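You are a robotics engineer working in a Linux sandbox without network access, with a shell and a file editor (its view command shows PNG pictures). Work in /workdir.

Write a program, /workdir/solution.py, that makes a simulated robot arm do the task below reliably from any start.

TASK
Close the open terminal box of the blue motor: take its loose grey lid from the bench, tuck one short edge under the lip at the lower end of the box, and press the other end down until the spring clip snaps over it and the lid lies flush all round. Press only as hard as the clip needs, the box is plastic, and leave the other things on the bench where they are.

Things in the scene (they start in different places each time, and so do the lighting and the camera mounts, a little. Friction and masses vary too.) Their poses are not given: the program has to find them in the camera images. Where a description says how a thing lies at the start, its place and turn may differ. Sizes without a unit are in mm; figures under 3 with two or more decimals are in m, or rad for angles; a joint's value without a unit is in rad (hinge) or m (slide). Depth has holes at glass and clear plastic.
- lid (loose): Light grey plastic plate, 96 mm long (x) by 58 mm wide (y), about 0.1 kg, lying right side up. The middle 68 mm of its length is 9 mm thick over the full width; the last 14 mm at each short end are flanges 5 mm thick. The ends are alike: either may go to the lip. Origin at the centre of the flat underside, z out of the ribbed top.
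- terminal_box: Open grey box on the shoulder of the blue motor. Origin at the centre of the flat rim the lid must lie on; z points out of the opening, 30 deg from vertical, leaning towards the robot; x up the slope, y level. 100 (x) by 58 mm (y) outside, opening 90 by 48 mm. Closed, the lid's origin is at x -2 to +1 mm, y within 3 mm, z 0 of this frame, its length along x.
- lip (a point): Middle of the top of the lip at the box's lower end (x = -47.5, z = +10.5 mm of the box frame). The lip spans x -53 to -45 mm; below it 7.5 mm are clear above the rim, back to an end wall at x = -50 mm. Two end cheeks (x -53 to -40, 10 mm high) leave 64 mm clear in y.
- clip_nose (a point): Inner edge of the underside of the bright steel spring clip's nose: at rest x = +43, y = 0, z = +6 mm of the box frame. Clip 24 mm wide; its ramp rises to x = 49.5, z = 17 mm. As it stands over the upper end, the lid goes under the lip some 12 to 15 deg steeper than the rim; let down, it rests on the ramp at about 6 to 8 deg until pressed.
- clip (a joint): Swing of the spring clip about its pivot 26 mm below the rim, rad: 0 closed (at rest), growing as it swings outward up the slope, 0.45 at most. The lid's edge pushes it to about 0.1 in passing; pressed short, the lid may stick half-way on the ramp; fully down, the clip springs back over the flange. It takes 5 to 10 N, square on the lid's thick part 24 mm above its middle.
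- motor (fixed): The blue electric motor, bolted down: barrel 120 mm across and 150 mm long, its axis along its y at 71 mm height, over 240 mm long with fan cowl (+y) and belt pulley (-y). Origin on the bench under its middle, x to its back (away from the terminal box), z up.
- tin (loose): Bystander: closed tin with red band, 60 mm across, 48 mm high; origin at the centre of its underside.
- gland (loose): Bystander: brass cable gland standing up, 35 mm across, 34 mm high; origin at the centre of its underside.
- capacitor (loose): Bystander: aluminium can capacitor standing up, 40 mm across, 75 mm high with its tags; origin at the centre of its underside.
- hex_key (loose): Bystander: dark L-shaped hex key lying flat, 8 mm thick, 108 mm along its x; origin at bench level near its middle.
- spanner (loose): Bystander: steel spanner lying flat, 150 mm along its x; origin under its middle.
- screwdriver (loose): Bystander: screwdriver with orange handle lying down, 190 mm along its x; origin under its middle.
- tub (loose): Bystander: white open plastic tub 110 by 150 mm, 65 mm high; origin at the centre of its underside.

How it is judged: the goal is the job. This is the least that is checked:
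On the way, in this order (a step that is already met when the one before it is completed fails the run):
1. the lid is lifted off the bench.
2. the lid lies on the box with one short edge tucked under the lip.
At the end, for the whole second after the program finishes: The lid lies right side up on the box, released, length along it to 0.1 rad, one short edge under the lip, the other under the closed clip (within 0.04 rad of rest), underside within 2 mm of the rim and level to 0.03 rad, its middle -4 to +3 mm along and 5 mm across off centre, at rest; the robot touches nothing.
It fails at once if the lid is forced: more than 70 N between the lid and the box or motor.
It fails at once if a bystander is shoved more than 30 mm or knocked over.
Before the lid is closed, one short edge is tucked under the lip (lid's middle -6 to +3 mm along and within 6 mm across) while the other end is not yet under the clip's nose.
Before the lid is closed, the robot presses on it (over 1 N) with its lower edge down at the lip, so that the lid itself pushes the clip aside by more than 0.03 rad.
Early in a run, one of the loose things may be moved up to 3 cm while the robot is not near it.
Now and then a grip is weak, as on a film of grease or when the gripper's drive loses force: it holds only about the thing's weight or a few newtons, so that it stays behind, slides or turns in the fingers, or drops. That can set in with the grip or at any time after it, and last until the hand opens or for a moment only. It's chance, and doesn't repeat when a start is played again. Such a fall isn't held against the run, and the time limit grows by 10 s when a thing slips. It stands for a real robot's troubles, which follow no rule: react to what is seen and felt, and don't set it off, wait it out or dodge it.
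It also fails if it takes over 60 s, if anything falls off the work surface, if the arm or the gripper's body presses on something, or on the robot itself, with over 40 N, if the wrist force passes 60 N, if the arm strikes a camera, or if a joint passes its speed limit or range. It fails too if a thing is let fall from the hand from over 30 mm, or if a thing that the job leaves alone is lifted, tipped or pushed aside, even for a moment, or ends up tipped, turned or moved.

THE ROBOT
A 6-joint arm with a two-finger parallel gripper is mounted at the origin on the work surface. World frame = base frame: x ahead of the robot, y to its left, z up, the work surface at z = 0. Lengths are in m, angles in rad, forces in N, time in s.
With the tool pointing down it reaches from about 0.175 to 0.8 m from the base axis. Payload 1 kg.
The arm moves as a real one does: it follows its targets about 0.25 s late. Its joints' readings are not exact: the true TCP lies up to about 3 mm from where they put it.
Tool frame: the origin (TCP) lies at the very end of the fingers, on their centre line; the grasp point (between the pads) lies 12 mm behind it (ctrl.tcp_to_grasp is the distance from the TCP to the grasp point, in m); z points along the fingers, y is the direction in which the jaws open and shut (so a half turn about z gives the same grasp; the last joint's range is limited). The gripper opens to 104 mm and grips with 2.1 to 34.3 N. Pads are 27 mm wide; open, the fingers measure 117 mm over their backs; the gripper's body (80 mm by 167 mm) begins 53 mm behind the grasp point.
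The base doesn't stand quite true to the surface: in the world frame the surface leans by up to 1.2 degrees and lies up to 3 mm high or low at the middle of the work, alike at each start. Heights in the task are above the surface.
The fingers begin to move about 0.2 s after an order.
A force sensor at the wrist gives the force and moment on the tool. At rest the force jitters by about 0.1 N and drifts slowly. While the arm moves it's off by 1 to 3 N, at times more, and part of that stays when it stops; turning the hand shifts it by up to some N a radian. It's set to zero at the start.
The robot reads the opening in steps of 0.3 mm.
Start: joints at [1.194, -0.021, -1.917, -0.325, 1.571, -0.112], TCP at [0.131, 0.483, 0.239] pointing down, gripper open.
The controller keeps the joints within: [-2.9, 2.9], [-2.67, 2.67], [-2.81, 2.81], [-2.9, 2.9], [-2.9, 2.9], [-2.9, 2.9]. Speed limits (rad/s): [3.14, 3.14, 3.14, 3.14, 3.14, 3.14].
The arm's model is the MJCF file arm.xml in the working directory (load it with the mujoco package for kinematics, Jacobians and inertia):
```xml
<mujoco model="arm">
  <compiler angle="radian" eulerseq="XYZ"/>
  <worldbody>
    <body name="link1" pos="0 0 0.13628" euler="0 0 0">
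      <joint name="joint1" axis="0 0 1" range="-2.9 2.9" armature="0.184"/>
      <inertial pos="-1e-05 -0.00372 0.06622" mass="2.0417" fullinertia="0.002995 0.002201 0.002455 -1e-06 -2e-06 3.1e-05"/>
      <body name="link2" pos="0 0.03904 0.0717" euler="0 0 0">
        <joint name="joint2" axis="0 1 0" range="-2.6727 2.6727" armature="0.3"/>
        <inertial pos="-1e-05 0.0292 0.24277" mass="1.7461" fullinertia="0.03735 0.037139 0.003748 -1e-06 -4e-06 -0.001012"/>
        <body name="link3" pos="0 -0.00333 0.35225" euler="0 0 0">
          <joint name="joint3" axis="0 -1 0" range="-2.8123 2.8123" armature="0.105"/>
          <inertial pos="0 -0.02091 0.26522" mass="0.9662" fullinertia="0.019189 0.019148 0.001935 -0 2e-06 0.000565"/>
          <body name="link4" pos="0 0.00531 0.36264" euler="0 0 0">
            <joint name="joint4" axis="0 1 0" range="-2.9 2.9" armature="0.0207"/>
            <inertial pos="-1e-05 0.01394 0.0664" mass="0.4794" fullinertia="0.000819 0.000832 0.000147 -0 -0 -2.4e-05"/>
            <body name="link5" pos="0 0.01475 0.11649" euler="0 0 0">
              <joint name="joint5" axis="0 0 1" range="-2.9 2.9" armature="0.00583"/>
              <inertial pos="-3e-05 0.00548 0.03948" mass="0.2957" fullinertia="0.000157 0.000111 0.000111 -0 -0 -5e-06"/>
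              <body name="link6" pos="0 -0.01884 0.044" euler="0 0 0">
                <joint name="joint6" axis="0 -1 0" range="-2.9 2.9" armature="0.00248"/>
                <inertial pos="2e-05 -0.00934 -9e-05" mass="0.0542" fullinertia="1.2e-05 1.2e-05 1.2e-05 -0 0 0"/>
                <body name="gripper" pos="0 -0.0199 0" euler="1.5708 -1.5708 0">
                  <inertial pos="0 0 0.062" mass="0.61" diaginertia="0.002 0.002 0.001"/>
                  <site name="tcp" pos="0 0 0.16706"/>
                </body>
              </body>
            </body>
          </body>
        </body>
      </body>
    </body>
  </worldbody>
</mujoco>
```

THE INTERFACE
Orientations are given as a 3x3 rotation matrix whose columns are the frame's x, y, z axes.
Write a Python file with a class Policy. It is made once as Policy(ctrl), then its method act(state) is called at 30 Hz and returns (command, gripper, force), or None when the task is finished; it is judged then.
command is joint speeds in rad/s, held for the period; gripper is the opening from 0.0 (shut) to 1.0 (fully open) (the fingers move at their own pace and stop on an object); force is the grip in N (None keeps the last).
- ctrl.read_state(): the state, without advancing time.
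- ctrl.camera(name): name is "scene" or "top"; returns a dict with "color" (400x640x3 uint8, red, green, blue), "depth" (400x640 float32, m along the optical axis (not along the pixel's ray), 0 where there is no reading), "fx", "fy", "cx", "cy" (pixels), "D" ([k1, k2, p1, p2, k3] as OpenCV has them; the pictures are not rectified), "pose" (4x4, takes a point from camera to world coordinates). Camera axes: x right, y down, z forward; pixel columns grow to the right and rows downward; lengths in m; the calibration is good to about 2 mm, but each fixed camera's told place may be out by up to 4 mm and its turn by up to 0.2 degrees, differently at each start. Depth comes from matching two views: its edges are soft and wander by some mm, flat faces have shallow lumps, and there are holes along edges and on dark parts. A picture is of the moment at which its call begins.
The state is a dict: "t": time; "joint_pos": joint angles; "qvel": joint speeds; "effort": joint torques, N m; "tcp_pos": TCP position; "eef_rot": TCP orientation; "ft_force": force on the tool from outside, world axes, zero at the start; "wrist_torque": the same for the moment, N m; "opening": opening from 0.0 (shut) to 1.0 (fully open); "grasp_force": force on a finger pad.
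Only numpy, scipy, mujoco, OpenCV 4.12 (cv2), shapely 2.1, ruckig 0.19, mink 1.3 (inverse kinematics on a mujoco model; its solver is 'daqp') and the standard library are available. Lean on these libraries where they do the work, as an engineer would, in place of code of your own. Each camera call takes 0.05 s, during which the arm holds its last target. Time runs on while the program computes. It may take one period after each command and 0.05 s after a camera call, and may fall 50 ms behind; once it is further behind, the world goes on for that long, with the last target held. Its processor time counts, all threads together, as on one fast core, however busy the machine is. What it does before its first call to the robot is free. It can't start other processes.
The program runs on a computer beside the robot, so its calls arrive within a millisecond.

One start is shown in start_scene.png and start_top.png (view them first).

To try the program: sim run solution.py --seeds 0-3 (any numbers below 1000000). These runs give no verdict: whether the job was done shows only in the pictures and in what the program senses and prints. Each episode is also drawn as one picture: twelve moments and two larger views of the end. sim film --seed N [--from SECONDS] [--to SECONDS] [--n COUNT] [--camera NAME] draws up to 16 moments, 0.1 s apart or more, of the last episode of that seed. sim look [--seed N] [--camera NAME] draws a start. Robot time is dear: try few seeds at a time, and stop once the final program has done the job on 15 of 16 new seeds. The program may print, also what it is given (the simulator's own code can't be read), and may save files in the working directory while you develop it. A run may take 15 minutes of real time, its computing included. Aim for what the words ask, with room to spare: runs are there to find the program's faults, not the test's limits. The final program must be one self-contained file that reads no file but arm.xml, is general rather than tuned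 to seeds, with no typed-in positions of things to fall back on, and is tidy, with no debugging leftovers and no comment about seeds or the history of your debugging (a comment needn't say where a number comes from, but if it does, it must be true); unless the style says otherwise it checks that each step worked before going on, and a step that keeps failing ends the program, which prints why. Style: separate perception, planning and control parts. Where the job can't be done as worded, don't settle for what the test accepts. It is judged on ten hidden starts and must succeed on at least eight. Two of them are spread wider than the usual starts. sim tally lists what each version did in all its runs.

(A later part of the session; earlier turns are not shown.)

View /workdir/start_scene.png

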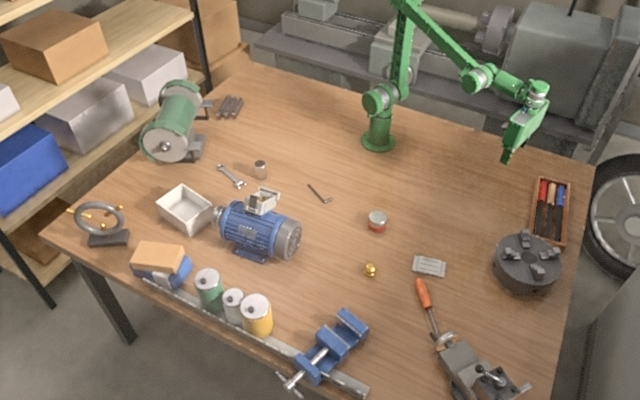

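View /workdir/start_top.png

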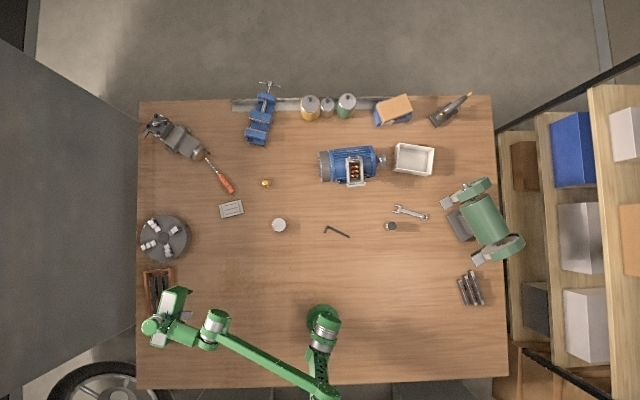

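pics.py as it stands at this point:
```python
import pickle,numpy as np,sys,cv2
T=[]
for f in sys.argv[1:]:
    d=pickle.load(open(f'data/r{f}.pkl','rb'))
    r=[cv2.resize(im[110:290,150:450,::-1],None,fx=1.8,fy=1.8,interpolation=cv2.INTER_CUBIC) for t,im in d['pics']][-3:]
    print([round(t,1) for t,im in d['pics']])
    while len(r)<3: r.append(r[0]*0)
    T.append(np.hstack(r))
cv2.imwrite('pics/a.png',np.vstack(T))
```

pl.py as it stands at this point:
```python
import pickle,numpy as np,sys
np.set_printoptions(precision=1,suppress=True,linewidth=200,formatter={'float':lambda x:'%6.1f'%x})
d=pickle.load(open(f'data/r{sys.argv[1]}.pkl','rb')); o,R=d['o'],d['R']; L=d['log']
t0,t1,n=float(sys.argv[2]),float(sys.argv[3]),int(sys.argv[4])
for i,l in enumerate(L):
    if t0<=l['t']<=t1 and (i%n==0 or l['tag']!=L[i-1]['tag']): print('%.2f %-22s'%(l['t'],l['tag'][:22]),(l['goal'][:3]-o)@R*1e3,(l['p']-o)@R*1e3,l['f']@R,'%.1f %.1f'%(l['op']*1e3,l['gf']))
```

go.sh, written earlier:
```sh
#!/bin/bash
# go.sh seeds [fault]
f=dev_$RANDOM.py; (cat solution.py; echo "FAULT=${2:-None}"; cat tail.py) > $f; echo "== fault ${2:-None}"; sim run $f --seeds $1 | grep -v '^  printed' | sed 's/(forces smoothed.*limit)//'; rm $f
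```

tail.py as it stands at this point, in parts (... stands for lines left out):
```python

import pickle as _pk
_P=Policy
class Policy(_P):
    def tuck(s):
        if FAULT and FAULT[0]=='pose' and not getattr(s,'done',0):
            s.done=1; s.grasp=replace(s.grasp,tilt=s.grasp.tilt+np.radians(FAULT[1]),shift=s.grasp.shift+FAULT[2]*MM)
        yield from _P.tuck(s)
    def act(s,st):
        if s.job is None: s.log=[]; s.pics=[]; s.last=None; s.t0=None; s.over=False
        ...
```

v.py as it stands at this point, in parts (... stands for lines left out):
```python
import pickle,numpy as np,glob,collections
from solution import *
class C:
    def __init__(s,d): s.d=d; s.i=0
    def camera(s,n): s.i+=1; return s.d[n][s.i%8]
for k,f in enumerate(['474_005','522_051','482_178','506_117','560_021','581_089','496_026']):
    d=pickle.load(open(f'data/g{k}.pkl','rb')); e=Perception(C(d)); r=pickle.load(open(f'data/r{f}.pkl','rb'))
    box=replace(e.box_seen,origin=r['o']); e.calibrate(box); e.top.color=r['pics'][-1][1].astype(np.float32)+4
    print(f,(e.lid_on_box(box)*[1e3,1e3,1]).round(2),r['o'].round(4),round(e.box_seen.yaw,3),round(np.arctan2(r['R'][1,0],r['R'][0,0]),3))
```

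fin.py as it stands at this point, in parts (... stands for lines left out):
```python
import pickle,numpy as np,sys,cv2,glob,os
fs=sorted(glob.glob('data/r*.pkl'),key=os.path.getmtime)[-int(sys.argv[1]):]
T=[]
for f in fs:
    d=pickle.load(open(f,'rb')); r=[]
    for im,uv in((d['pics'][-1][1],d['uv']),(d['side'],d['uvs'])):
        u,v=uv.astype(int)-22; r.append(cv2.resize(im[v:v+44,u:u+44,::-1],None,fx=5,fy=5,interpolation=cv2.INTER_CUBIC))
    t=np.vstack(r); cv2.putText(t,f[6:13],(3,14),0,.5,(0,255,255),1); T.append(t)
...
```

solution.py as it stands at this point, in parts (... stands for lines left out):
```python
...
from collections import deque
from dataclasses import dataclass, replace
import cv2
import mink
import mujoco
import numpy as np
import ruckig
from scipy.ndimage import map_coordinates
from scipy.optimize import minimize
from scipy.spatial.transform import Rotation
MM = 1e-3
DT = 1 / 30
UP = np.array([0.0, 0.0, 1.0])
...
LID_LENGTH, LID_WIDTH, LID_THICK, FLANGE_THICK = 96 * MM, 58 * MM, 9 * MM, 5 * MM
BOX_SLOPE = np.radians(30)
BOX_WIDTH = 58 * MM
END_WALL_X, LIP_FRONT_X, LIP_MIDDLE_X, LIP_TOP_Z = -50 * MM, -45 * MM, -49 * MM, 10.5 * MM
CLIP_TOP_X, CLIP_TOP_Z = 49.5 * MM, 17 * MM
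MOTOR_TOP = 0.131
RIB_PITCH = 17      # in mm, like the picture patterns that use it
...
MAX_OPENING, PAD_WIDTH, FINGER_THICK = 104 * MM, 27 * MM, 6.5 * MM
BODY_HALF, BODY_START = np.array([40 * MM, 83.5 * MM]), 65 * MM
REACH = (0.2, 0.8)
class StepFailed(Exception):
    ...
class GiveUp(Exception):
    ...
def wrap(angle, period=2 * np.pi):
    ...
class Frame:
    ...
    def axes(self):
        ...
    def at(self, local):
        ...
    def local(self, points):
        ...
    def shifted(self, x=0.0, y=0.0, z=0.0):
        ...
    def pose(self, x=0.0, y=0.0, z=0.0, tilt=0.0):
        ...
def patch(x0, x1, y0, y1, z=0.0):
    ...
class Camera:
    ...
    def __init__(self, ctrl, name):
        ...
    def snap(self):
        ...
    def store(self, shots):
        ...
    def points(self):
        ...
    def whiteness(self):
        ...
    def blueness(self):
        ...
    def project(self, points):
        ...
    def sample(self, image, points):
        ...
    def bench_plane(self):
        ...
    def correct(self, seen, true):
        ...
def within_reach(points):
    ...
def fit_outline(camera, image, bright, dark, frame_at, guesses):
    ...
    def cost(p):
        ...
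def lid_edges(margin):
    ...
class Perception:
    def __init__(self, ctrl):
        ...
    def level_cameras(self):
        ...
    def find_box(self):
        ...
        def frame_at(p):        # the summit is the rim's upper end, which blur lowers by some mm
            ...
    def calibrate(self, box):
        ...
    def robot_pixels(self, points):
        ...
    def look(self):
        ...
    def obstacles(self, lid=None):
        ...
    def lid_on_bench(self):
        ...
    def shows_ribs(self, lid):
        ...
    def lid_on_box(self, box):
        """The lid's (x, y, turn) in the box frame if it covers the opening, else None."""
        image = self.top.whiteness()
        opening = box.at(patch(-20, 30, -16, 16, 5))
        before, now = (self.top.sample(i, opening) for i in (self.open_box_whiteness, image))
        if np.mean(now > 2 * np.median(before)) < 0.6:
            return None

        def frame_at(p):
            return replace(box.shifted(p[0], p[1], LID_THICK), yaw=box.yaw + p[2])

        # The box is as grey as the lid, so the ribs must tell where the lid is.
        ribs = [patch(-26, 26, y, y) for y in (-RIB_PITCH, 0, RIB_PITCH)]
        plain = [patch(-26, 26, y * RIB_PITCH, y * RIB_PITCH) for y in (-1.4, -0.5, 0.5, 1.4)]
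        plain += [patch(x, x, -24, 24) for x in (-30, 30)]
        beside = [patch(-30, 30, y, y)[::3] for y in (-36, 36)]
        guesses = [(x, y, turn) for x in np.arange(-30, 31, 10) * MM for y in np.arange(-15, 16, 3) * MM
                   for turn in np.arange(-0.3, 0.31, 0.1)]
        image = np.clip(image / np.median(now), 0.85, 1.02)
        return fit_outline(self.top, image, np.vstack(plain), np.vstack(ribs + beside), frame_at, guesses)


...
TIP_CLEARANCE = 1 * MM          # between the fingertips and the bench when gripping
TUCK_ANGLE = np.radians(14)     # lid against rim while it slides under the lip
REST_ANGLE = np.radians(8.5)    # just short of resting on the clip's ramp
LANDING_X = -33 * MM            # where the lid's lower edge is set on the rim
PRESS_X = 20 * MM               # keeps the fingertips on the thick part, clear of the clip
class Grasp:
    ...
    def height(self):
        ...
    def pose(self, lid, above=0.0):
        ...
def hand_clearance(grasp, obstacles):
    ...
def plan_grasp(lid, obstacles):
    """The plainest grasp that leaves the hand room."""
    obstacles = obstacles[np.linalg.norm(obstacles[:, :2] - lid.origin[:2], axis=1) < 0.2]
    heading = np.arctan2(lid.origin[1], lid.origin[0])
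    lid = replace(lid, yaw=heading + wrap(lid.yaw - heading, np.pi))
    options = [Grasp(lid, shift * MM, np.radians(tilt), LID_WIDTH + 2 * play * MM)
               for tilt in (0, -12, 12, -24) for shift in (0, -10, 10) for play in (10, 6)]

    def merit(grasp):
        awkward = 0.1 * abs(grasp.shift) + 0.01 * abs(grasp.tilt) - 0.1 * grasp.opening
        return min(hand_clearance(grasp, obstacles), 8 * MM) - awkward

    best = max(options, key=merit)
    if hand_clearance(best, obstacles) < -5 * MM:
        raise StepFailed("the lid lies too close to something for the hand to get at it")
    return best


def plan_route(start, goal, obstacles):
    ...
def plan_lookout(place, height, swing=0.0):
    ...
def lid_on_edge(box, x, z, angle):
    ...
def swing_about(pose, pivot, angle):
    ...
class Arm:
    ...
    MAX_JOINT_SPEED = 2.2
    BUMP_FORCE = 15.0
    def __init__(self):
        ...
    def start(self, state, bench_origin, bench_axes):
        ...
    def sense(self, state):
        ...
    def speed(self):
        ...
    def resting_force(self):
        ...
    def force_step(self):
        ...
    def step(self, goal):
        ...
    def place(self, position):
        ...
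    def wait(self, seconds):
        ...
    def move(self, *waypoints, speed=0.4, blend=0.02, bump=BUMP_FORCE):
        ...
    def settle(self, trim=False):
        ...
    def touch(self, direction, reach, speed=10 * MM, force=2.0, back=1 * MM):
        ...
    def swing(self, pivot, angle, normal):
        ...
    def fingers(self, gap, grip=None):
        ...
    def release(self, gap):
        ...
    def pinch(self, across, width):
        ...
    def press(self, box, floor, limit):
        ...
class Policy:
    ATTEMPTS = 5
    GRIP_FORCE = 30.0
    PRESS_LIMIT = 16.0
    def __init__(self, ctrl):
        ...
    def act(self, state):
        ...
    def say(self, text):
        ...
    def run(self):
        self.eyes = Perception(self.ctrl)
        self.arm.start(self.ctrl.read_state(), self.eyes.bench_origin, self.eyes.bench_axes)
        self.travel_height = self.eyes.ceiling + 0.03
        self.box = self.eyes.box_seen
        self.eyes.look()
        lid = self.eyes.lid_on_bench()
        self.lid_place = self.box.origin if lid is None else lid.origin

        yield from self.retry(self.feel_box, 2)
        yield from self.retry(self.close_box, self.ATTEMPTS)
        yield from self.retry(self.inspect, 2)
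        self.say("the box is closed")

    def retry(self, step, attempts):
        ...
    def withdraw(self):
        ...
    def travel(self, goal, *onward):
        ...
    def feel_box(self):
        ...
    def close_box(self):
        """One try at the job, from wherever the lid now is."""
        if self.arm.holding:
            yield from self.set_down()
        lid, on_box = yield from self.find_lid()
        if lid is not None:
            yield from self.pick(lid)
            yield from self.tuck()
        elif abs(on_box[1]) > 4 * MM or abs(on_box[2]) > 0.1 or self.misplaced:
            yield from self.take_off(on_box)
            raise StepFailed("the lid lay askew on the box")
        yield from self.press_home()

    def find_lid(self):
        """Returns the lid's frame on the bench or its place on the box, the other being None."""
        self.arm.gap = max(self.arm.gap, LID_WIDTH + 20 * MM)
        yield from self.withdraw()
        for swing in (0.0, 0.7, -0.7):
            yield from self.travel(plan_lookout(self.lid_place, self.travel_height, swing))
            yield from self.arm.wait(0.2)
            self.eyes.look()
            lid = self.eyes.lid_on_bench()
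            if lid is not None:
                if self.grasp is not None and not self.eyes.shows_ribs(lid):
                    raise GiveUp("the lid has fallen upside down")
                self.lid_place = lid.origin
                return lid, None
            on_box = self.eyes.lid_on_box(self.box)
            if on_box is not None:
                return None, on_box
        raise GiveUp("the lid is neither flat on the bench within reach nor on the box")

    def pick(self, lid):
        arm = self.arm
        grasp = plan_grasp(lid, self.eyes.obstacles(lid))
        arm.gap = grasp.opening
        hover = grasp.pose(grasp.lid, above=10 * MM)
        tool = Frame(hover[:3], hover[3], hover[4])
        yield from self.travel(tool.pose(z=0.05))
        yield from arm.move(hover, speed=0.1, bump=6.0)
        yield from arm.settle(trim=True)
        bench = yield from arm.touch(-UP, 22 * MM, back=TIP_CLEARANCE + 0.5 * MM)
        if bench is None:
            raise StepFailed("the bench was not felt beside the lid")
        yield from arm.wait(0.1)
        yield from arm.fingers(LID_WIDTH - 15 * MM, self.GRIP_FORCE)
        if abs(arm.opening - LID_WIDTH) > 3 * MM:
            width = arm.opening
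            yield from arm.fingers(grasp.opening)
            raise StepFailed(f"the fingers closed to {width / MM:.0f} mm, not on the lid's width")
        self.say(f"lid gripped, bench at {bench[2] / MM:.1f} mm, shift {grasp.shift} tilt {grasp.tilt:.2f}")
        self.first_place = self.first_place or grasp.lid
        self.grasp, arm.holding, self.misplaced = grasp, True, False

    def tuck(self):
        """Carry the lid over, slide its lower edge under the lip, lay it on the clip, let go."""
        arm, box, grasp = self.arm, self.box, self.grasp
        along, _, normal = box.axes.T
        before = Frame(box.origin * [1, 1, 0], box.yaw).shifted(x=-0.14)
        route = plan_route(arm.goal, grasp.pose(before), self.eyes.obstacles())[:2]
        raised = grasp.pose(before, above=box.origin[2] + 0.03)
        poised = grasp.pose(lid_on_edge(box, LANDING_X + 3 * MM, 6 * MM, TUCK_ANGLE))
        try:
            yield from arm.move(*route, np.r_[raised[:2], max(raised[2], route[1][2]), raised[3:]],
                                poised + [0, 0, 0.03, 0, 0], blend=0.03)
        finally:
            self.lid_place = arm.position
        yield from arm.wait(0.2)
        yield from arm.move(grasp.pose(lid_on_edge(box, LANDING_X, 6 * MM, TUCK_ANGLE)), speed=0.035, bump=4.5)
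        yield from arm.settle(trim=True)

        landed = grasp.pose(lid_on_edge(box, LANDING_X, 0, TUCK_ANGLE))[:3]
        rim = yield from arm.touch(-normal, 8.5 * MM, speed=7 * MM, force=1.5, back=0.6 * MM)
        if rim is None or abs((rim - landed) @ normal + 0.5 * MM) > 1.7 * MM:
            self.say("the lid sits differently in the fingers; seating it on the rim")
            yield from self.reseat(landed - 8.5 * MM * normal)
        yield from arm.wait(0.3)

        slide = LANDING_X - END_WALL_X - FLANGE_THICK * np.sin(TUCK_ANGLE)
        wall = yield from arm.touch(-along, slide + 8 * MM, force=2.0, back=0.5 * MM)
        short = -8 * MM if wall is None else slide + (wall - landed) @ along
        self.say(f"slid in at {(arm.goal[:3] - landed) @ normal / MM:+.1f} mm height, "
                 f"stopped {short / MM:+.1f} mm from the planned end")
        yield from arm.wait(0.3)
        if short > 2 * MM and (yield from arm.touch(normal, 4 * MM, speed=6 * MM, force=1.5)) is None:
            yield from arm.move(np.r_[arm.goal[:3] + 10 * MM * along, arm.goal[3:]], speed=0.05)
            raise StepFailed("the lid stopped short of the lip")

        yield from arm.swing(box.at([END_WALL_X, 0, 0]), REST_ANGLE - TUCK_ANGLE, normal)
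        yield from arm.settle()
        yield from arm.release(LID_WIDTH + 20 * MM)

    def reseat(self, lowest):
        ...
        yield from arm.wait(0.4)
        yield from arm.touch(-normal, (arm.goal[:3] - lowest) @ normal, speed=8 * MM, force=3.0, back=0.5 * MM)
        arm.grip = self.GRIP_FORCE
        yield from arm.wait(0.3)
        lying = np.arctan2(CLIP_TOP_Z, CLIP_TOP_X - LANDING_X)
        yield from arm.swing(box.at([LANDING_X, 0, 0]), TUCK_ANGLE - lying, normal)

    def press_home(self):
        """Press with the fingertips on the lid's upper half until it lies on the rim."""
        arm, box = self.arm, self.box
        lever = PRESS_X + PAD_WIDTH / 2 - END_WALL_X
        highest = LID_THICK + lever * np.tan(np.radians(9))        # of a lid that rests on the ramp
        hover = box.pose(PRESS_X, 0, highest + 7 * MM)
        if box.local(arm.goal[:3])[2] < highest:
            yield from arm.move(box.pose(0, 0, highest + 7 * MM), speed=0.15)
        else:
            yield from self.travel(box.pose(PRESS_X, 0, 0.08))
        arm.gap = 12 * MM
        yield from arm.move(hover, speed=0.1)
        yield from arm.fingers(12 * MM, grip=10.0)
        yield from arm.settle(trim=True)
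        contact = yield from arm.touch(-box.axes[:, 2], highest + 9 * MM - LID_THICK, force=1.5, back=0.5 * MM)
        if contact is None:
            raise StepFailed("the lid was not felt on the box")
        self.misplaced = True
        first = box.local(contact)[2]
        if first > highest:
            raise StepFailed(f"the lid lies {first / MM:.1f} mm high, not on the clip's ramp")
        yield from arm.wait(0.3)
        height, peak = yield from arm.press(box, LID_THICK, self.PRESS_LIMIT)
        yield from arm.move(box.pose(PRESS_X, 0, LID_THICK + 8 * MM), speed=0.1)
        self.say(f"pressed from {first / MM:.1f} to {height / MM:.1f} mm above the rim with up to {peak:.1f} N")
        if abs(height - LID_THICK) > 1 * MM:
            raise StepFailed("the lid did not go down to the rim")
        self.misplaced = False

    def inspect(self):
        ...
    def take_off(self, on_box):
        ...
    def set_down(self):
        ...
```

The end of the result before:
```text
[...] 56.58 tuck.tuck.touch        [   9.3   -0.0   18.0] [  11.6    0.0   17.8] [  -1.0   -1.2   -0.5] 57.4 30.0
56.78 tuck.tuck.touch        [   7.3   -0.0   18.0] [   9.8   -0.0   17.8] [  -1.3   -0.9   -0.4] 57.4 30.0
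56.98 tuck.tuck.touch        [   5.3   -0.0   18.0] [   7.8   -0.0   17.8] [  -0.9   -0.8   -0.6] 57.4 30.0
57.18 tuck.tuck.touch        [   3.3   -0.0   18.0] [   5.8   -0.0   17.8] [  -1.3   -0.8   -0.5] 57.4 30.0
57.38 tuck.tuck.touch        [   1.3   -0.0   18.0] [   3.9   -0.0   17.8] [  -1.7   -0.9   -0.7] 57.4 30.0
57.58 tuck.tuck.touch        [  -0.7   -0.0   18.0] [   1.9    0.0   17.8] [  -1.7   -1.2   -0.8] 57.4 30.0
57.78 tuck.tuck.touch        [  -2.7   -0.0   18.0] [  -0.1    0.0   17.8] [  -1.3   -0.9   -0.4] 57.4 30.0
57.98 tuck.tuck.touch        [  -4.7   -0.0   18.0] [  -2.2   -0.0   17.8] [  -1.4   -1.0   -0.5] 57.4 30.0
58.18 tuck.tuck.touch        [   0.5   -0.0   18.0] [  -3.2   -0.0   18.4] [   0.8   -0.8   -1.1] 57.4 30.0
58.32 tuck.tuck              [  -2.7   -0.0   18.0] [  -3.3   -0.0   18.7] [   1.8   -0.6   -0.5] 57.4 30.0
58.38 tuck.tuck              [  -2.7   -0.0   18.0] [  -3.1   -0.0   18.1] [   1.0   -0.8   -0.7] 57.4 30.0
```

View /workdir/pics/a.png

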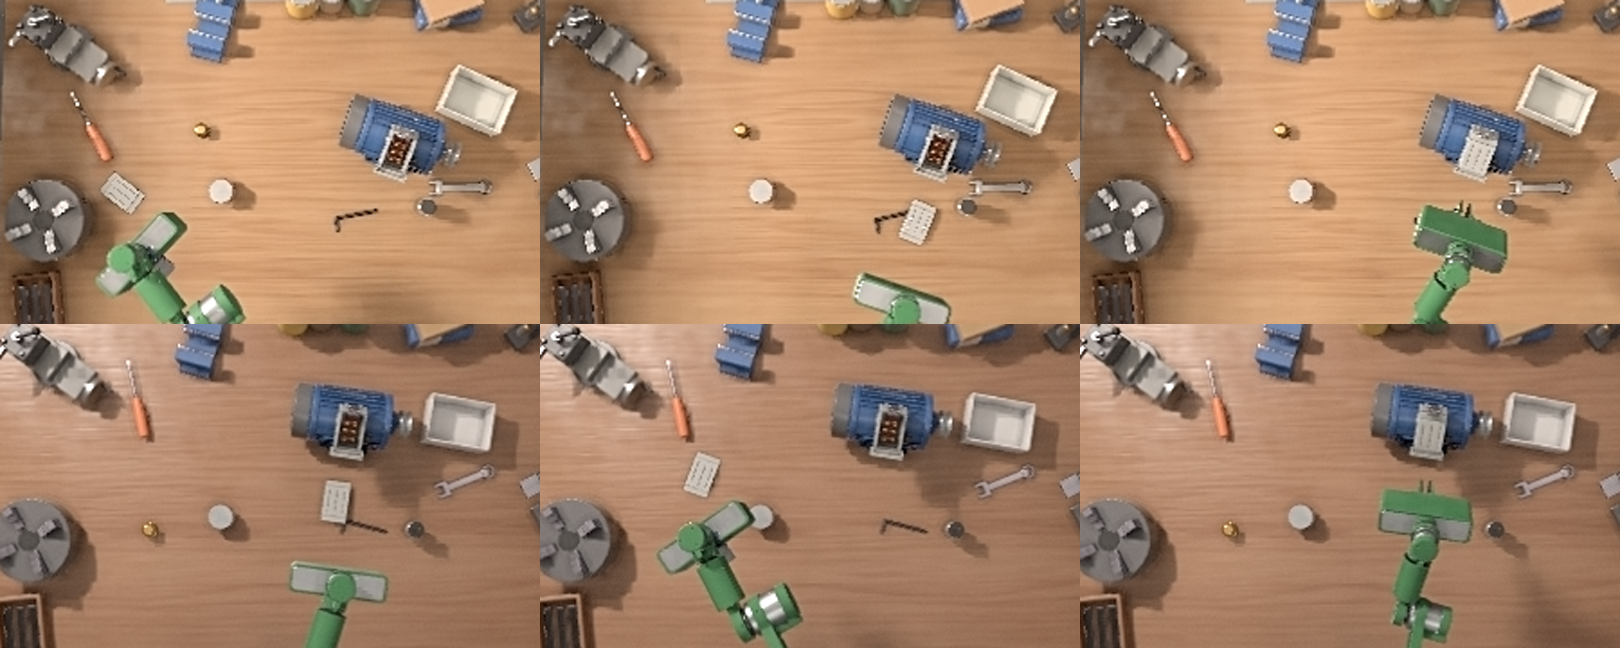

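```bash
cd /workdir; python - <<'E'
s=open('solution.py').read()
def rep(a,b,n=1):
    global s
    assert s.count(a)==n,(a,s.count(a)); s=s.replace(a,b)
def between(a,b,new):
    global s
    i=s.index(a); j=s.index(b,i); s=s[:i]+new+s[j:]
between('    def tuck(self):','    def press_home','''    def carry(self):
        """Carry the lid level and low to the front of the box, then tilt it and lower it to the rim."""
        arm, box, grasp = self.arm, self.box, self.grasp
        front = Frame(box.origin * [1, 1, 0], box.yaw).shifted(x=-0.14)
        rise, cross, _ = plan_route(arm.goal, grasp.pose(front), self.eyes.obstacles())
        raised = cross.copy()
        raised[2] = max(cross[2], box.origin[2] + 0.03)
        poised = grasp.pose(lid_on_edge(box, LANDING_X, 6 * MM, TUCK_ANGLE))
        try:
            yield from arm.move(rise, cross, raised, poised + [0, 0, 0.03, 0, 0], blend=0.03)
        finally:
            self.lid_place = arm.position
        yield from arm.wait(0.2)
        yield from arm.move(poised, speed=0.035, bump=4.5)
        yield from arm.settle(trim=True)

    def tuck(self):
        """Set the lid's lower edge on the rim, slide it under the lip, lay it on the clip, let go."""
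        arm, box = self.arm, self.box
        along, _, normal = box.axes.T
        landed = self.grasp.pose(lid_on_edge(box, LANDING_X, 0, TUCK_ANGLE))[:3]
        rim = yield from arm.touch(-normal, 8.5 * MM, speed=7 * MM, force=1.5, back=0.6 * MM)
        as_gripped = rim is not None and abs((rim - landed) @ normal + 0.5 * MM) < 1.5 * MM
        if not (as_gripped and (yield from self.slide_in(landed))):
            self.say("the lid has moved in the fingers; seating it on the rim")
            back = (landed - arm.goal[:3]) @ along
            yield from arm.move(np.r_[arm.goal[:3] + back * along, arm.goal[3:]], speed=0.03)
            yield from self.reseat(landed - 8.5 * MM * normal)
            if not (yield from self.slide_in(landed)):
                yield from arm.move(np.r_[arm.goal[:3] + 10 * MM * along, arm.goal[3:]], speed=0.03)
                raise StepFailed("the lid stopped short of the lip")
        yield from arm.swing(box.at([END_WALL_X, 0, 0]), REST_ANGLE - TUCK_ANGLE, normal)
        yield from arm.settle()
        yield from arm.release(LID_WIDTH + 20 * MM)

    def slide_in(self, landed):
        """Slide down the rim to the end wall. If that comes early, lift to feel for the lip above."""
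        arm = self.arm
        along, _, normal = self.box.axes.T
        slide = LANDING_X - END_WALL_X - FLANGE_THICK * np.sin(TUCK_ANGLE)
        yield from arm.wait(0.3)
        yield from arm.touch(-along, slide + 8 * MM, back=0.5 * MM)
        short = slide + (arm.position - landed) @ along
        self.say(f"lid slid to {short / MM:+.1f} mm from the planned stop")
        yield from arm.wait(0.3)
        return short < 2 * MM or (yield from arm.touch(normal, 4 * MM, speed=6 * MM, force=1.5)) is not None

    def reseat(self, lowest):
        """Let the lid turn in a loose grip until it lies on the rim and the clip's top; grip it anew."""
        arm, box = self.arm, self.box
        normal = box.axes[:, 2]
        arm.grip = 3.0
        yield from arm.wait(0.4)
        yield from arm.touch(-normal, (arm.goal[:3] - lowest) @ normal, speed=8 * MM, force=3.0, back=0.5 * MM)
        arm.grip = self.GRIP_FORCE
        yield from arm.wait(0.3)
        lying = np.arctan2(CLIP_TOP_Z, CLIP_TOP_X - LANDING_X)
        yield from arm.swing(box.at([LANDING_X, 0, 0]), TUCK_ANGLE - lying, normal)

''')
rep('''            yield from self.tuck()
''','''            yield from self.carry()
            yield from self.tuck()
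''')
between('''            lid = self.eyes.lid_on_bench()
            if lid is not None:
                if self.grasp''','''        raise GiveUp("the lid is neither''','''            on_box = self.eyes.lid_on_box(self.box)
            if on_box is not None:
                return None, on_box
            lid = self.eyes.lid_on_bench()
            if lid is not None:
                if self.grasp is not None and not self.eyes.shows_ribs(lid):
                    raise GiveUp("the lid has fallen upside down")
                self.lid_place = lid.origin
                return lid, None
''')
rep('''        if np.mean(now > 2 * np.median(before)) < 0.6:''','''        if np.mean(now > 2 * np.median(before)) < 0.6 or self.top.sample(self.hidden, opening).any():''')
rep('(0, -12, 12, -24)','(0, -12, 12, -24, 24)')
rep('''self.say(f"lid gripped, bench at {bench[2] / MM:.1f} mm, shift {grasp.shift} tilt {grasp.tilt:.2f}")''','''self.say(f"lid gripped {grasp.shift / MM:+.0f} mm off its middle, hand tilted {np.degrees(grasp.tilt):+.0f} deg")''')
open('solution.py','w').write(s)
s=open('tail.py').read()
s=s.replace("    def tuck(s):","    def carry(s):").replace("        yield from _P.tuck(s)\n","""        if FAULT and FAULT[0]=='askew' and not getattr(s,'done',0):
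            s.done=1; b=s.box; s.box=replace(b.shifted(y=FAULT[1]*MM),yaw=b.yaw+FAULT[2])
            try:
                yield from _P.carry(s); s.arm.holding=False; yield from s.arm.fingers(.078); raise StepFailed('injected')
            finally: s.box=b
        yield from _P.carry(s)
""")
s=s.replace("_P=Policy\n","""_P=Policy
if FAULT and FAULT[0]=='tilt':
    _pg=plan_grasp
    def plan_grasp(l,o): return replace(_pg(l,o),tilt=np.radians(FAULT[1]),shift=FAULT[2]*MM)
""")
open('tail.py','w').write(s)
E
cat > v.py <<'E'
import pickle,numpy as np,glob,collections,itertools
from solution import *
class C:
    def __init__(s,d): s.d=d; s.i=0
    def camera(s,n): s.i+=1; return s.d[n][s.i%8]
for k,f in enumerate(['474_005','522_051','482_178','506_117','560_021','581_089','496_026']):
    d=pickle.load(open(f'data/g{k}.pkl','rb')); e=Perception(C(d)); e.look(); r=pickle.load(open(f'data/r{f}.pkl','rb'))
    a=e.lid_on_box(e.box_seen); e.top.color=r['pics'][-1][1].astype(np.float32)+4
    op=e.box_seen.at(patch(-20, 30, -16, 16, 5)); print(f,'false lid:',e.lid_on_bench(),a,'open',np.median(e.top.sample(e.open_box_whiteness,op)).round(),'closed',np.median(e.top.sample(e.top.whiteness(),op)).round())
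out=collections.defaultdict(list)
for f in glob.glob('data/r*.pkl'):
    L=pickle.load(open(f,'rb'))['log']; F=np.array([l['f'] for l in L]); i=0
    for tag,g in itertools.groupby(range(len(L)),key=lambda i:L[i]['tag']):
        g=list(g)
        if tag.endswith('touch') and len(g)>22:
            d=L[g[5]]['goal'][:3]-L[g[1]]['goal'][:3]; d/=np.linalg.norm(d)
            out[tag.replace('tuck.tuck','tuck')].append(max(-(F[i]-np.median(F[i-11:i-5],0))@d for i in g[:-14]))
for k,v in out.items(): print(k,len(v),np.sort(v)[-6:].round(2))
# reach
st=d['state']; worst=0
for r,az,yaw,tilt in itertools.product((.38,.5,.76),(-.5,0,.35),(-.65,0,.65),(0,-24,24)):
    a=Arm(); a.start(st,np.zeros(3),np.eye(3)); box=Frame(np.array([r*np.cos(az),r*np.sin(az),.161]),yaw,BOX_SLOPE); g=Grasp(box,0,np.radians(tilt),.078)
    front=Frame(box.origin*[1,1,0],box.yaw).shifted(x=-.14); Q=[];V=0;E=0
    for p in (box.pose(-.049,0,.11),box.pose(-.015,0,-.005),g.pose(front,.07),g.pose(front,.19),g.pose(lid_on_edge(box,-.033,0,TUCK_ANGLE)),box.pose(.02,0,.009),box.pose(-.07,0,.11)):
        for v in a.move(p): V=max(V,abs(v).max()); Q.append(a.q)
        E=max(E,np.linalg.norm(a.ik.get_transform_frame_to_world('tcp','site').translation()-p[:3]))
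    Q=np.array(Q)
    if E>1e-3 or abs(Q).max()>2.7 or abs(Q[:,4]-1.57).max()>1.1: print(r,az,yaw,tilt,'err %.3f v %.1f'%(E,V),Q.min(0).round(2),Q.max(0).round(2))
E
python v.py
```

```bash
cd /workdir; ./go.sh 12-12 "('askew',8,0.12)"; ./go.sh 13-13 "('tilt',24,-10)"; ./go.sh 14-14 "('tilt',-12,10)"; ./go.sh 15-15 "('gap',2.55,.3)"; ./go.sh 5-5 "('gap',2.0,.3)"
```

```text
474_005 false lid: Frame(origin=array([3.06943081e-01, 1.47083172e-01, 8.67361738e-19]), yaw=np.float64(2.7759870631663226), slope=0.0) None open 67.0 closed 218.0
522_051 false lid: Frame(origin=array([0.32272307, 0.06857814, 0.        ]), yaw=np.float64(2.842315618236023), slope=0.0) None open 56.0 closed 204.0
482_178 false lid: Frame(origin=array([ 3.11576204e-01, -9.75803878e-02,  8.67361738e-19]), yaw=np.float64(2.9271455918143774), slope=0.0) None open 57.0 closed 183.0
506_117 false lid: Frame(origin=array([ 0.29931013, -0.08887624,  0.        ]), yaw=np.float64(0.10855109490408829), slope=0.0) None open 59.0 closed 197.0
560_021 false lid: Frame(origin=array([ 0.37138702, -0.02733782,  0.        ]), yaw=np.float64(0.22292077568811658), slope=0.0) None open 52.0 closed 146.0
581_089 false lid: Frame(origin=array([ 0.39884592, -0.16477362,  0.        ]), yaw=np.float64(-0.021052288109530602), slope=0.0) None open 40.0 closed 158.0
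496_026 false lid: Frame(origin=array([0.26149841, 0.04833836, 0.        ]), yaw=np.float64(1.484399409939988), slope=0.0) None open 59.0 closed 184.0
feel_box.touch 27 [0.63 0.63 0.68 0.68 0.7  0.71]
pick.touch 17 [0.52 0.58 0.61 0.63 0.66 0.73]
tuck.reseat.touch 4 [0.41 1.13 1.16 2.93]
tuck.touch 22 [0.7  0.72 0.74 0.77 0.91 0.96]
press_home.touch 13 [0.5  0.5  0.53 0.55 0.65 1.24]
set_down.touch 1 [1.4]
Traceback (most recent call last):
  File "/workdir/v.py", line 20, in <module>
    st=d['state']; worst=0
       ~^^^^^^^^^
IndexError: only integers, slices (`:`), ellipsis (`...`), numpy.newaxis (`None`) and integer or boolean arrays are valid indices
```

```text
== fault ('askew',8,0.12)
seed 12: stopped at 60.00 s: out of time (60.0 s, 0.17 s of it while the program computed)
  peaks : {'wrist_N': 11.74, 'joint_speed': 0.65}
     11.3 s  box felt [-0.6 -3.6 -2.8] mm from where it was seen
     18.4 s  lid gripped +0 mm off its middle, hand tilted -12 deg
     23.7 s  failed: injected
     29.1 s  failed: the lid lay askew on the box
     41.5 s  lid gripped +0 mm off its middle, hand tilted +0 deg
     50.4 s  lid slid to -3.6 mm from the planned stop
     58.8 s  pressed from 17.5 to 8.8 mm above the rim with up to 6.3 N
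    log 567_049
seed 12 drawn, picture: /workdir/pics/film_33_12.png
1 run
== fault ('tilt',24,-10)
seed 13: ran (38.28 s, 0.17 s of it while the program computed)
  peaks : {'wrist_N': 7.84, 'joint_speed': 0.65}
     11.2 s  box felt [-1.  -3.3  3.1] mm from where it was seen
     18.0 s  lid gripped -10 mm off its middle, hand tilted +24 deg
     26.7 s  lid slid to -3.6 mm from the planned stop
     35.3 s  pressed from 17.5 to 8.8 mm above the rim with up to 5.4 N
     36.9 s  lid seen -1.7 mm along and -1.7 mm across the box, turned +0.01 rad
     36.9 s  the box is closed
    log 647_005
seed 13 drawn, picture: /workdir/pics/film_34_13.png
1 run
== fault ('tilt',-12,10)
seed 14: ran (39.48 s, 0.16 s of it while the program computed)
  peaks : {'wrist_N': 18.55, 'joint_speed': 0.53}
     11.8 s  box felt [ 0.9 -4.2 -3.1] mm from where it was seen
     19.3 s  lid gripped +10 mm off its middle, hand tilted -12 deg
     28.6 s  lid slid to -2.4 mm from the planned stop
     36.6 s  pressed from 16.9 to 9.0 mm above the rim with up to 5.1 N
     38.1 s  lid seen -1.9 mm along and -0.4 mm across the box, turned -0.01 rad
     38.1 s  the box is closed
    log 528_066
seed 14 drawn, picture: /workdir/pics/film_35_14.png
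1 run
== fault ('gap',2.55,.3)
seed 15: ran (26.78 s, 0.17 s of it while the program computed)
  peaks : {'wrist_N': 9.48, 'joint_speed': 0.68}
     11.8 s  box felt [ 0.2 -1.  -5.1] mm from where it was seen
     18.9 s  lid gripped +0 mm off its middle, hand tilted +0 deg
     22.0 s  failed: the lid slipped out of the fingers
     25.4 s  giving up: the lid has fallen upside down
    log 589_054
seed 15 drawn, picture: /workdir/pics/film_36_15.png
1 run
== fault ('gap',2.0,.3)
seed 5: stopped at 60.00 s: out of time (60.0 s, 0.18 s of it while the program computed)
  peaks : {'wrist_N': 14.69, 'joint_speed': 0.66}
     11.2 s  box felt [2.7 0.  0.8] mm from where it was seen
     18.4 s  lid gripped +0 mm off its middle, hand tilted +0 deg
     21.0 s  failed: the lid slipped out of the fingers
     27.2 s  lid gripped +0 mm off its middle, hand tilted +0 deg
     32.4 s  the lid has moved in the fingers; seating it on the rim
     36.1 s  lid slid to +4.5 mm from the planned stop
     37.8 s  failed: the lid stopped short of the lip
     50.7 s  lid gripped +0 mm off its middle, hand tilted +0 deg
     59.1 s  lid slid to +0.3 mm from the planned stop
    log 580_091
seed 5 drawn, picture: /workdir/pics/film_37_5.png
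1 run
```

```bash
cd /workdir; python pics.py 589_054 567_049; python pl.py 580_091 30.8 37.8 3; sed -i "s/^st=d\['state'\]/st=pickle.load(open('data\/g0.pkl','rb'))['state']/" v.py; python v.py | tail -n +14
```

View /workdir/pics/a.png

```text
[0.0, 13.8, 23.7, 25.3]
[0.0, 13.4, 25.5, 36.8]
30.82 tuck.touch             [  13.3    0.0   18.1] [  13.3   -0.2   18.5] [  -1.1   -1.0   -0.4] 57.9 30.0
30.93 tuck.touch             [  13.3   -0.0   17.4] [  13.2   -0.2   18.4] [  -1.4   -0.9   -0.3] 57.9 30.0
31.02 tuck.touch             [  13.3    0.0   16.7] [  13.0   -0.2   18.0] [  -0.7   -0.9   -0.7] 57.9 30.0
31.12 tuck.touch             [  13.3   -0.0   16.0] [  12.6   -0.2   17.3] [  -1.5   -0.7   -0.4] 57.9 30.0
31.23 tuck.touch             [  13.3   -0.0   15.3] [  12.1   -0.2   16.5] [  -1.2   -1.2   -0.7] 57.9 30.0
31.32 tuck.touch             [  13.3    0.0   14.6] [  12.3   -0.2   15.9] [  -1.0   -0.9   -0.7] 57.9 30.0
31.43 tuck.touch             [  13.3   -0.0   13.9] [  12.6   -0.3   15.4] [  -1.2   -0.7   -0.5] 57.9 30.0
31.52 tuck.touch             [  13.3   -0.0   13.2] [  12.9   -0.3   14.8] [  -0.9   -1.2   -0.5] 57.9 30.0
31.62 tuck.touch             [  13.3   -0.0   12.5] [  13.0   -0.4   14.1] [  -1.2   -1.1   -0.8] 57.9 30.0
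31.73 tuck.touch             [  13.3   -0.0   11.8] [  13.1   -0.3   13.5] [  -1.3   -1.1   -1.0] 57.9 30.0
31.82 tuck.touch             [  13.3    0.0   11.1] [  13.1   -0.2   12.8] [  -1.1   -0.6   -0.3] 57.9 30.0
31.93 tuck.touch             [  13.3   -0.0   10.4] [  13.2   -0.1   12.1] [  -1.3   -0.7   -0.7] 57.9 30.0
32.02 tuck.touch             [  13.3   -0.0   10.1] [  13.2   -0.0   11.4] [  -1.0   -0.9   -0.4] 57.9 30.0
32.12 tuck.touch             [  13.3   -0.0   10.1] [  13.2   -0.0   10.7] [  -1.4   -0.9   -0.9] 57.9 30.0
32.23 tuck.touch             [  13.3   -0.0   10.1] [  13.2    0.0   10.3] [  -1.1   -0.7   -0.5] 57.9 30.0
32.33 tuck.touch             [  13.3   -0.0   10.1] [  13.2    0.0   10.1] [  -1.1   -0.6   -0.6] 57.9 30.0
32.36 tuck.move              [  13.3   -0.0   10.1] [  13.2    0.0   10.0] [  -1.4   -1.0   -0.5] 57.9 30.0
32.39 tuck.reseat            [  13.3   -0.0   10.1] [  13.2    0.0   10.0] [  -1.2   -1.2   -0.8] 57.9 30.0
32.42 tuck.reseat            [  13.3   -0.0   10.1] [  13.2   -0.0   10.0] [  -1.4   -1.0   -0.8] 58.5 3.0
32.52 tuck.reseat            [  13.3   -0.0   10.1] [  13.2    0.0    9.9] [  -1.3   -0.9   -0.6] 58.5 3.0
32.62 tuck.reseat            [  13.3   -0.0   10.1] [  13.2   -0.0    9.9] [  -1.4   -1.1   -0.6] 58.5 3.0
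32.73 tuck.reseat            [  13.3   -0.0   10.1] [  13.2    0.0    9.9] [  -1.0   -1.0   -0.9] 58.5 3.0
32.79 tuck.reseat.touch      [  13.3   -0.0    9.8] [  13.2    0.0    9.9] [  -1.3   -0.8   -0.8] 58.5 3.0
32.83 tuck.reseat.touch      [  13.3   -0.0    9.5] [  13.2   -0.0    9.9] [  -1.4   -1.2   -0.7] 58.5 3.0
32.92 tuck.reseat.touch      [  13.3   -0.0    8.7] [  13.2    0.0    9.8] [  -1.2   -0.9   -0.7] 58.5 3.0
33.02 tuck.reseat.touch      [  13.3    0.0    7.9] [  13.2   -0.0    9.5] [  -1.3   -0.8   -0.4] 58.5 3.0
33.12 tuck.reseat.touch      [  13.3    0.0    7.1] [  13.2   -0.0    8.9] [  -1.5   -0.8   -0.7] 58.5 3.0
33.23 tuck.reseat.touch      [  13.3   -0.0    6.3] [  13.3    0.0    8.3] [  -1.2   -1.0   -0.3] 58.5 3.0
33.33 tuck.reseat.touch      [  13.3    0.0    5.5] [  13.5    0.1    7.8] [  -1.5   -0.8    1.2] 58.5 3.0
33.42 tuck.reseat.touch      [  13.3    0.0   10.6] [  13.9    0.2    7.6] [  -2.1   -1.5    3.1] 58.5 3.0
33.52 tuck.reseat            [  13.3    0.0    8.2] [  14.0    0.1    7.3] [  -1.6   -1.1    2.6] 58.5 3.0
33.62 tuck.reseat            [  13.3    0.0    8.2] [  13.9    0.2    7.5] [  -0.9   -1.0    0.7] 57.9 30.0
33.73 tuck.reseat            [  13.3    0.0    8.2] [  13.5   -0.0    7.5] [  -1.1   -0.7    0.4] 57.9 30.0
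33.83 tuck.reseat.swing      [  13.3    0.0    8.2] [  13.2   -0.0    7.5] [  -1.2   -1.1    0.2] 57.9 30.0
33.92 tuck.reseat.swing      [  13.2    0.0    8.7] [  13.0   -0.0    7.5] [  -1.2   -1.1   -0.5] 57.9 30.0
34.02 tuck.reseat.swing      [  13.1   -0.0    9.2] [  12.9   -0.0    7.7] [  -0.8   -1.2   -0.1] 57.9 30.0
34.12 tuck.reseat.swing      [  13.0    0.0    9.8] [  13.6    0.2    9.2] [  -1.1   -0.6   -0.5] 57.9 30.0
34.23 tuck.slide_in          [  13.0    0.0   10.1] [  13.5    0.4    9.5] [  -1.1   -0.7   -0.4] 57.9 30.0
34.33 tuck.slide_in          [  13.0    0.0   10.1] [  13.2    0.4    9.7] [  -1.4   -0.7   -0.5] 57.9 30.0
34.42 tuck.slide_in          [  13.0    0.0   10.1] [  13.0    0.3    9.8] [  -1.9   -0.8   -0.9] 57.9 30.0
34.52 tuck.slide_in.touch    [  12.6   -0.0   10.1] [  12.9    0.2    9.8] [  -1.6   -0.8   -0.8] 57.9 30.0
34.62 tuck.slide_in.touch    [  11.6   -0.0   10.1] [  12.8    0.1    9.9] [  -1.3   -0.9   -0.6] 57.9 30.0
34.73 tuck.slide_in.touch    [  10.6   -0.0   10.1] [  12.5    0.0    9.9] [  -1.4   -0.7   -0.7] 57.9 30.0
34.83 tuck.slide_in.touch    [   9.6   -0.0   10.1] [  11.9    0.0    9.9] [  -1.2   -1.3   -0.8] 57.9 30.0
34.92 tuck.slide_in.touch    [   8.6    0.0   10.1] [  11.1   -0.0    9.9] [  -1.3   -1.0   -0.9] 57.9 30.0
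35.02 tuck.slide_in.touch    [   7.6   -0.0   10.1] [  10.1   -0.0    9.9] [  -1.4   -1.0   -1.1] 57.9 30.0
35.12 tuck.slide_in.touch    [   6.6    0.0   10.1] [   9.2   -0.0    9.9] [  -1.4   -0.8   -0.8] 57.9 30.0
35.23 tuck.slide_in.touch    [   5.6   -0.0   10.1] [   8.2   -0.0    9.9] [  -1.6   -0.6   -1.0] 57.9 30.0
35.33 tuck.slide_in.touch    [   4.6    0.0   10.1] [   7.2   -0.0    9.9] [  -1.3   -0.9   -0.9] 57.9 30.0
35.42 tuck.slide_in.touch    [   3.6   -0.0   10.1] [   6.2   -0.0    9.9] [  -1.2   -0.6   -0.6] 57.9 30.0
35.52 tuck.slide_in.touch    [   2.6   -0.0   10.1] [   5.2    0.0    9.9] [  -1.3   -0.9   -0.9] 57.9 30.0
35.62 tuck.slide_in.touch    [   1.6   -0.0   10.1] [   4.2   -0.0    9.9] [  -1.6   -0.8   -0.5] 57.9 30.0
35.73 tuck.slide_in.touch    [   0.6    0.0   10.1] [   3.2   -0.0    9.9] [  -1.1   -0.8   -0.3] 57.9 30.0
35.83 tuck.slide_in.touch    [  -0.4   -0.0   10.1] [   2.3    0.1   10.0] [  -0.9   -1.2   -1.0] 57.9 30.0
35.92 tuck.slide_in.touch    [   5.7   -0.0   10.1] [   2.1    0.1   10.5] [   1.0   -0.7   -1.0] 57.9 30.0
36.02 tuck.slide_in.touch    [   2.6   -0.0   10.1] [   2.0    0.1   10.9] [   2.5   -0.8   -1.5] 57.9 30.0
36.06 tuck.slide_in          [   2.6   -0.0   10.1] [   2.1    0.1   10.8] [   2.0   -0.7   -0.8] 57.9 30.0
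36.12 tuck.slide_in          [   2.6   -0.0   10.1] [   2.2    0.0   10.2] [   1.1   -0.6   -0.8] 57.9 30.0
36.23 tuck.slide_in          [   2.6   -0.0   10.1] [   2.2   -0.0    9.9] [   1.3   -0.9   -0.4] 57.9 30.0
36.33 tuck.slide_in          [   2.6   -0.0   10.1] [   2.2   -0.0    9.9] [   1.3   -0.8   -0.1] 57.9 30.0
36.36 tuck.slide_in.touch    [   2.6   -0.0   10.3] [   2.2   -0.0    9.9] [   1.0   -0.5   -0.3] 57.9 30.0
36.42 tuck.slide_in.touch    [   2.6   -0.0   10.7] [   2.2   -0.0    9.8] [   1.1   -0.8   -0.2] 57.9 30.0
36.52 tuck.slide_in.touch    [   2.6    0.0   11.3] [   2.2   -0.1    9.8] [   1.0   -0.8   -0.4] 57.9 30.0
36.62 tuck.slide_in.touch    [   2.6   -0.0   11.9] [   2.2   -0.0    9.8] [   1.6   -0.7    0.2] 57.9 30.0
36.73 tuck.slide_in.touch    [   2.6   -0.0   12.5] [   2.2   -0.1    9.9] [   0.7   -0.6   -1.1] 57.9 30.0
36.83 tuck.slide_in.touch    [   2.6   -0.0   13.1] [   2.3   -0.2   10.5] [  -0.1   -1.0   -1.1] 57.9 30.0
36.92 tuck.slide_in.touch    [   2.6    0.0   13.7] [   2.3   -0.3   11.3] [  -0.0   -0.8   -0.6] 57.9 30.0
37.02 tuck.slide_in.touch    [   2.6    0.0   14.1] [   2.2   -0.7   12.1] [  -0.7   -0.9   -0.4] 57.9 30.0
37.12 tuck.slide_in.touch    [   2.6    0.0   14.1] [   2.1   -0.5   12.7] [  -1.1   -0.8   -0.9] 57.9 30.0
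37.23 tuck.slide_in.touch    [   2.6    0.0   14.1] [   2.0   -0.3   13.1] [  -1.1   -1.1   -0.6] 57.9 30.0
37.33 tuck.slide_in.touch    [   2.6    0.0   14.1] [   2.0   -0.2   13.4] [  -1.5   -0.9   -0.8] 57.9 30.0
37.36 tuck.move              [   2.7    0.0   14.1] [   2.0   -0.2   13.4] [  -1.6   -0.8   -0.6] 57.9 30.0
37.42 tuck.move              [   4.0    0.0   14.1] [   2.1   -0.1   13.5] [  -1.7   -0.8   -0.7] 57.9 30.0
37.52 tuck.move              [   7.5    0.0   14.1] [   2.1   -0.1   13.6] [  -1.4   -0.9   -0.4] 57.9 30.0
37.62 tuck.move              [  11.0   -0.0   14.1] [   2.3    0.1   13.2] [  -1.8   -0.8   -0.6] 57.9 30.0
37.73 tuck.move              [  12.6   -0.0   14.1] [   4.7    0.1   13.4] [  -1.6   -0.6   -0.7] 57.9 30.0
37.79 set_down.withdraw.move [  12.6    0.0   14.2] [   6.9    0.2   13.5] [  -2.1   -1.0   -0.5] 57.9 30.0
set_down.touch 2 [0.91 1.74]
0.38 -0.5 -0.65 0 err 0.019 v 2.2 [-0.65 -1.47 -2.76 -1.98  1.5  -0.11] [ 1.2   0.03 -1.92 -0.04  1.59  0.26]
0.38 -0.5 -0.65 -24 err 0.013 v 2.2 [-0.65 -1.47 -2.76 -1.5   1.5  -0.11] [ 1.2  -0.02 -1.92  0.26  1.59  0.26]
0.38 -0.5 -0.65 24 err 0.078 v 2.2 [-0.65 -1.47 -2.76 -2.75  1.49 -0.11] [ 1.2   0.53 -1.92 -0.06  1.59  0.26]
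0.38 -0.5 0 0 err 0.008 v 2.2 [-1.27 -1.53 -2.76 -1.46  1.57 -1.23] [ 1.2  -0.02 -1.92  0.24  2.17 -0.03]
0.38 -0.5 0 -24 err 0.000 v 2.2 [-1.27 -1.53 -2.74 -1.18  1.29 -1.23] [ 1.2  -0.02 -1.92  0.24  2.07 -0.03]
0.38 -0.5 0 24 err 0.042 v 2.2 [-1.3  -1.53 -2.76 -2.31  1.57 -1.3 ] [ 1.2   0.39 -1.92  0.24  2.52 -0.03]
0.38 -0.5 0.65 24 err 0.000 v 2.2 [-1.27 -1.34 -2.58 -0.67  1.57 -2.19] [ 1.2  -0.02 -1.92  0.28  2.68 -0.11]
0.38 0 -0.65 0 err 0.000 v 2.2 [-0.   -0.86 -2.76 -1.73  1.08 -0.11] [ 1.2  -0.02 -1.92 -0.19  1.57  0.92]
0.38 0 -0.65 -24 err 0.000 v 2.2 [-0.07 -0.86 -2.71 -1.35  1.14 -0.11] [ 1.2  -0.02 -1.92  0.15  1.8   0.92]
0.38 0 -0.65 24 err 0.032 v 2.2 [-0.   -0.88 -2.76 -2.65  0.78 -0.11] [ 1.2   0.62 -1.92 -0.32  1.57  1.04]
0.38 0 0 0 err 0.020 v 2.2 [-0.36 -1.35 -2.76 -1.94  1.56 -0.32] [ 1.2   0.01 -1.92 -0.03  1.75  0.05]
0.38 0 0 -24 err 0.012 v 2.2 [-0.36 -1.35 -2.76 -1.47  1.5  -0.32] [ 1.2  -0.02 -1.92  0.25  1.75  0.05]
0.38 0 0 24 err 0.079 v 2.2 [-0.38 -1.45 -2.76 -2.68  1.56 -0.37] [ 1.2   0.49 -1.92 -0.11  1.81  0.05]
0.38 0 0.65 0 err 0.000 v 2.2 [-0.8  -1.14 -2.76 -1.24  1.57 -1.43] [ 1.2  -0.02 -1.92 -0.12  2.26 -0.11]
0.38 0 0.65 24 err 0.024 v 2.2 [-0.82 -1.14 -2.76 -2.13  1.57 -1.48] [ 1.2   0.35 -1.92 -0.12  2.66 -0.11]
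0.38 0.35 -0.65 24 err 0.000 v 2.2 [ 0.41 -0.57 -2.68 -1.92  0.44 -0.11] [ 1.2   0.34 -1.92 -0.32  1.57  1.44]
0.38 0.35 0 0 err 0.014 v 2.2 [ 0.27 -1.13 -2.76 -1.96  1.34 -0.11] [ 1.2   0.03 -1.92 -0.09  1.57  0.41]
0.38 0.35 0 -24 err 0.006 v 2.2 [ 0.24 -1.13 -2.76 -1.5   1.34 -0.11] [ 1.2  -0.02 -1.92  0.24  1.67  0.41]
0.38 0.35 0 24 err 0.066 v 2.2 [ 0.27 -1.2  -2.76 -2.8   1.19 -0.11] [ 1.2   0.61 -1.92 -0.32  1.57  0.58]
0.38 0.35 0.65 0 err 0.015 v 2.2 [-0.32 -1.29 -2.76 -1.72  1.57 -0.9 ] [ 1.2  -0.02 -1.92 -0.07  2.01 -0.11]
0.38 0.35 0.65 -24 err 0.001 v 2.2 [-0.32 -1.29 -2.76 -1.34  1.37 -0.9 ] [ 1.2  -0.02 -1.92  0.19  2.   -0.11]
0.38 0.35 0.65 24 err 0.062 v 2.2 [-0.38 -1.35 -2.76 -2.46  1.57 -1.01] [ 1.2   0.41 -1.92 -0.07  2.3  -0.11]
0.5 -0.5 -0.65 24 err 0.005 v 2.2 [-0.6  -1.04 -2.76 -2.71  1.51 -0.11] [ 1.2   0.72 -1.92 -0.31  1.61  0.09]
0.5 -0.5 0.65 24 err 0.000 v 2.0 [-1.09 -1.06 -2.54 -0.8   1.57 -1.81] [ 1.2   0.17 -1.92 -0.03  2.75 -0.11]
0.5 0 0 24 err 0.010 v 2.2 [-0.2  -0.68 -2.76 -2.72  1.57 -0.19] [ 1.2   0.72 -1.92 -0.32  1.74 -0.05]
0.5 0.35 0 24 err 0.000 v 2.2 [ 0.29 -0.46 -2.73 -2.65  1.22 -0.11] [ 1.2   0.72 -1.92 -0.32  1.57  0.39]
0.5 0.35 0.65 24 err 0.000 v 2.2 [-0.07 -0.54 -2.76 -2.62  1.57 -0.67] [ 1.2   0.7  -1.92 -0.32  2.16 -0.11]
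0.76 -0.5 0.65 24 err 0.000 v 1.6 [-0.88 -0.67 -2.42 -0.89  1.57 -1.52] [ 1.2   0.83 -1.24 -0.31  2.75 -0.11]
```

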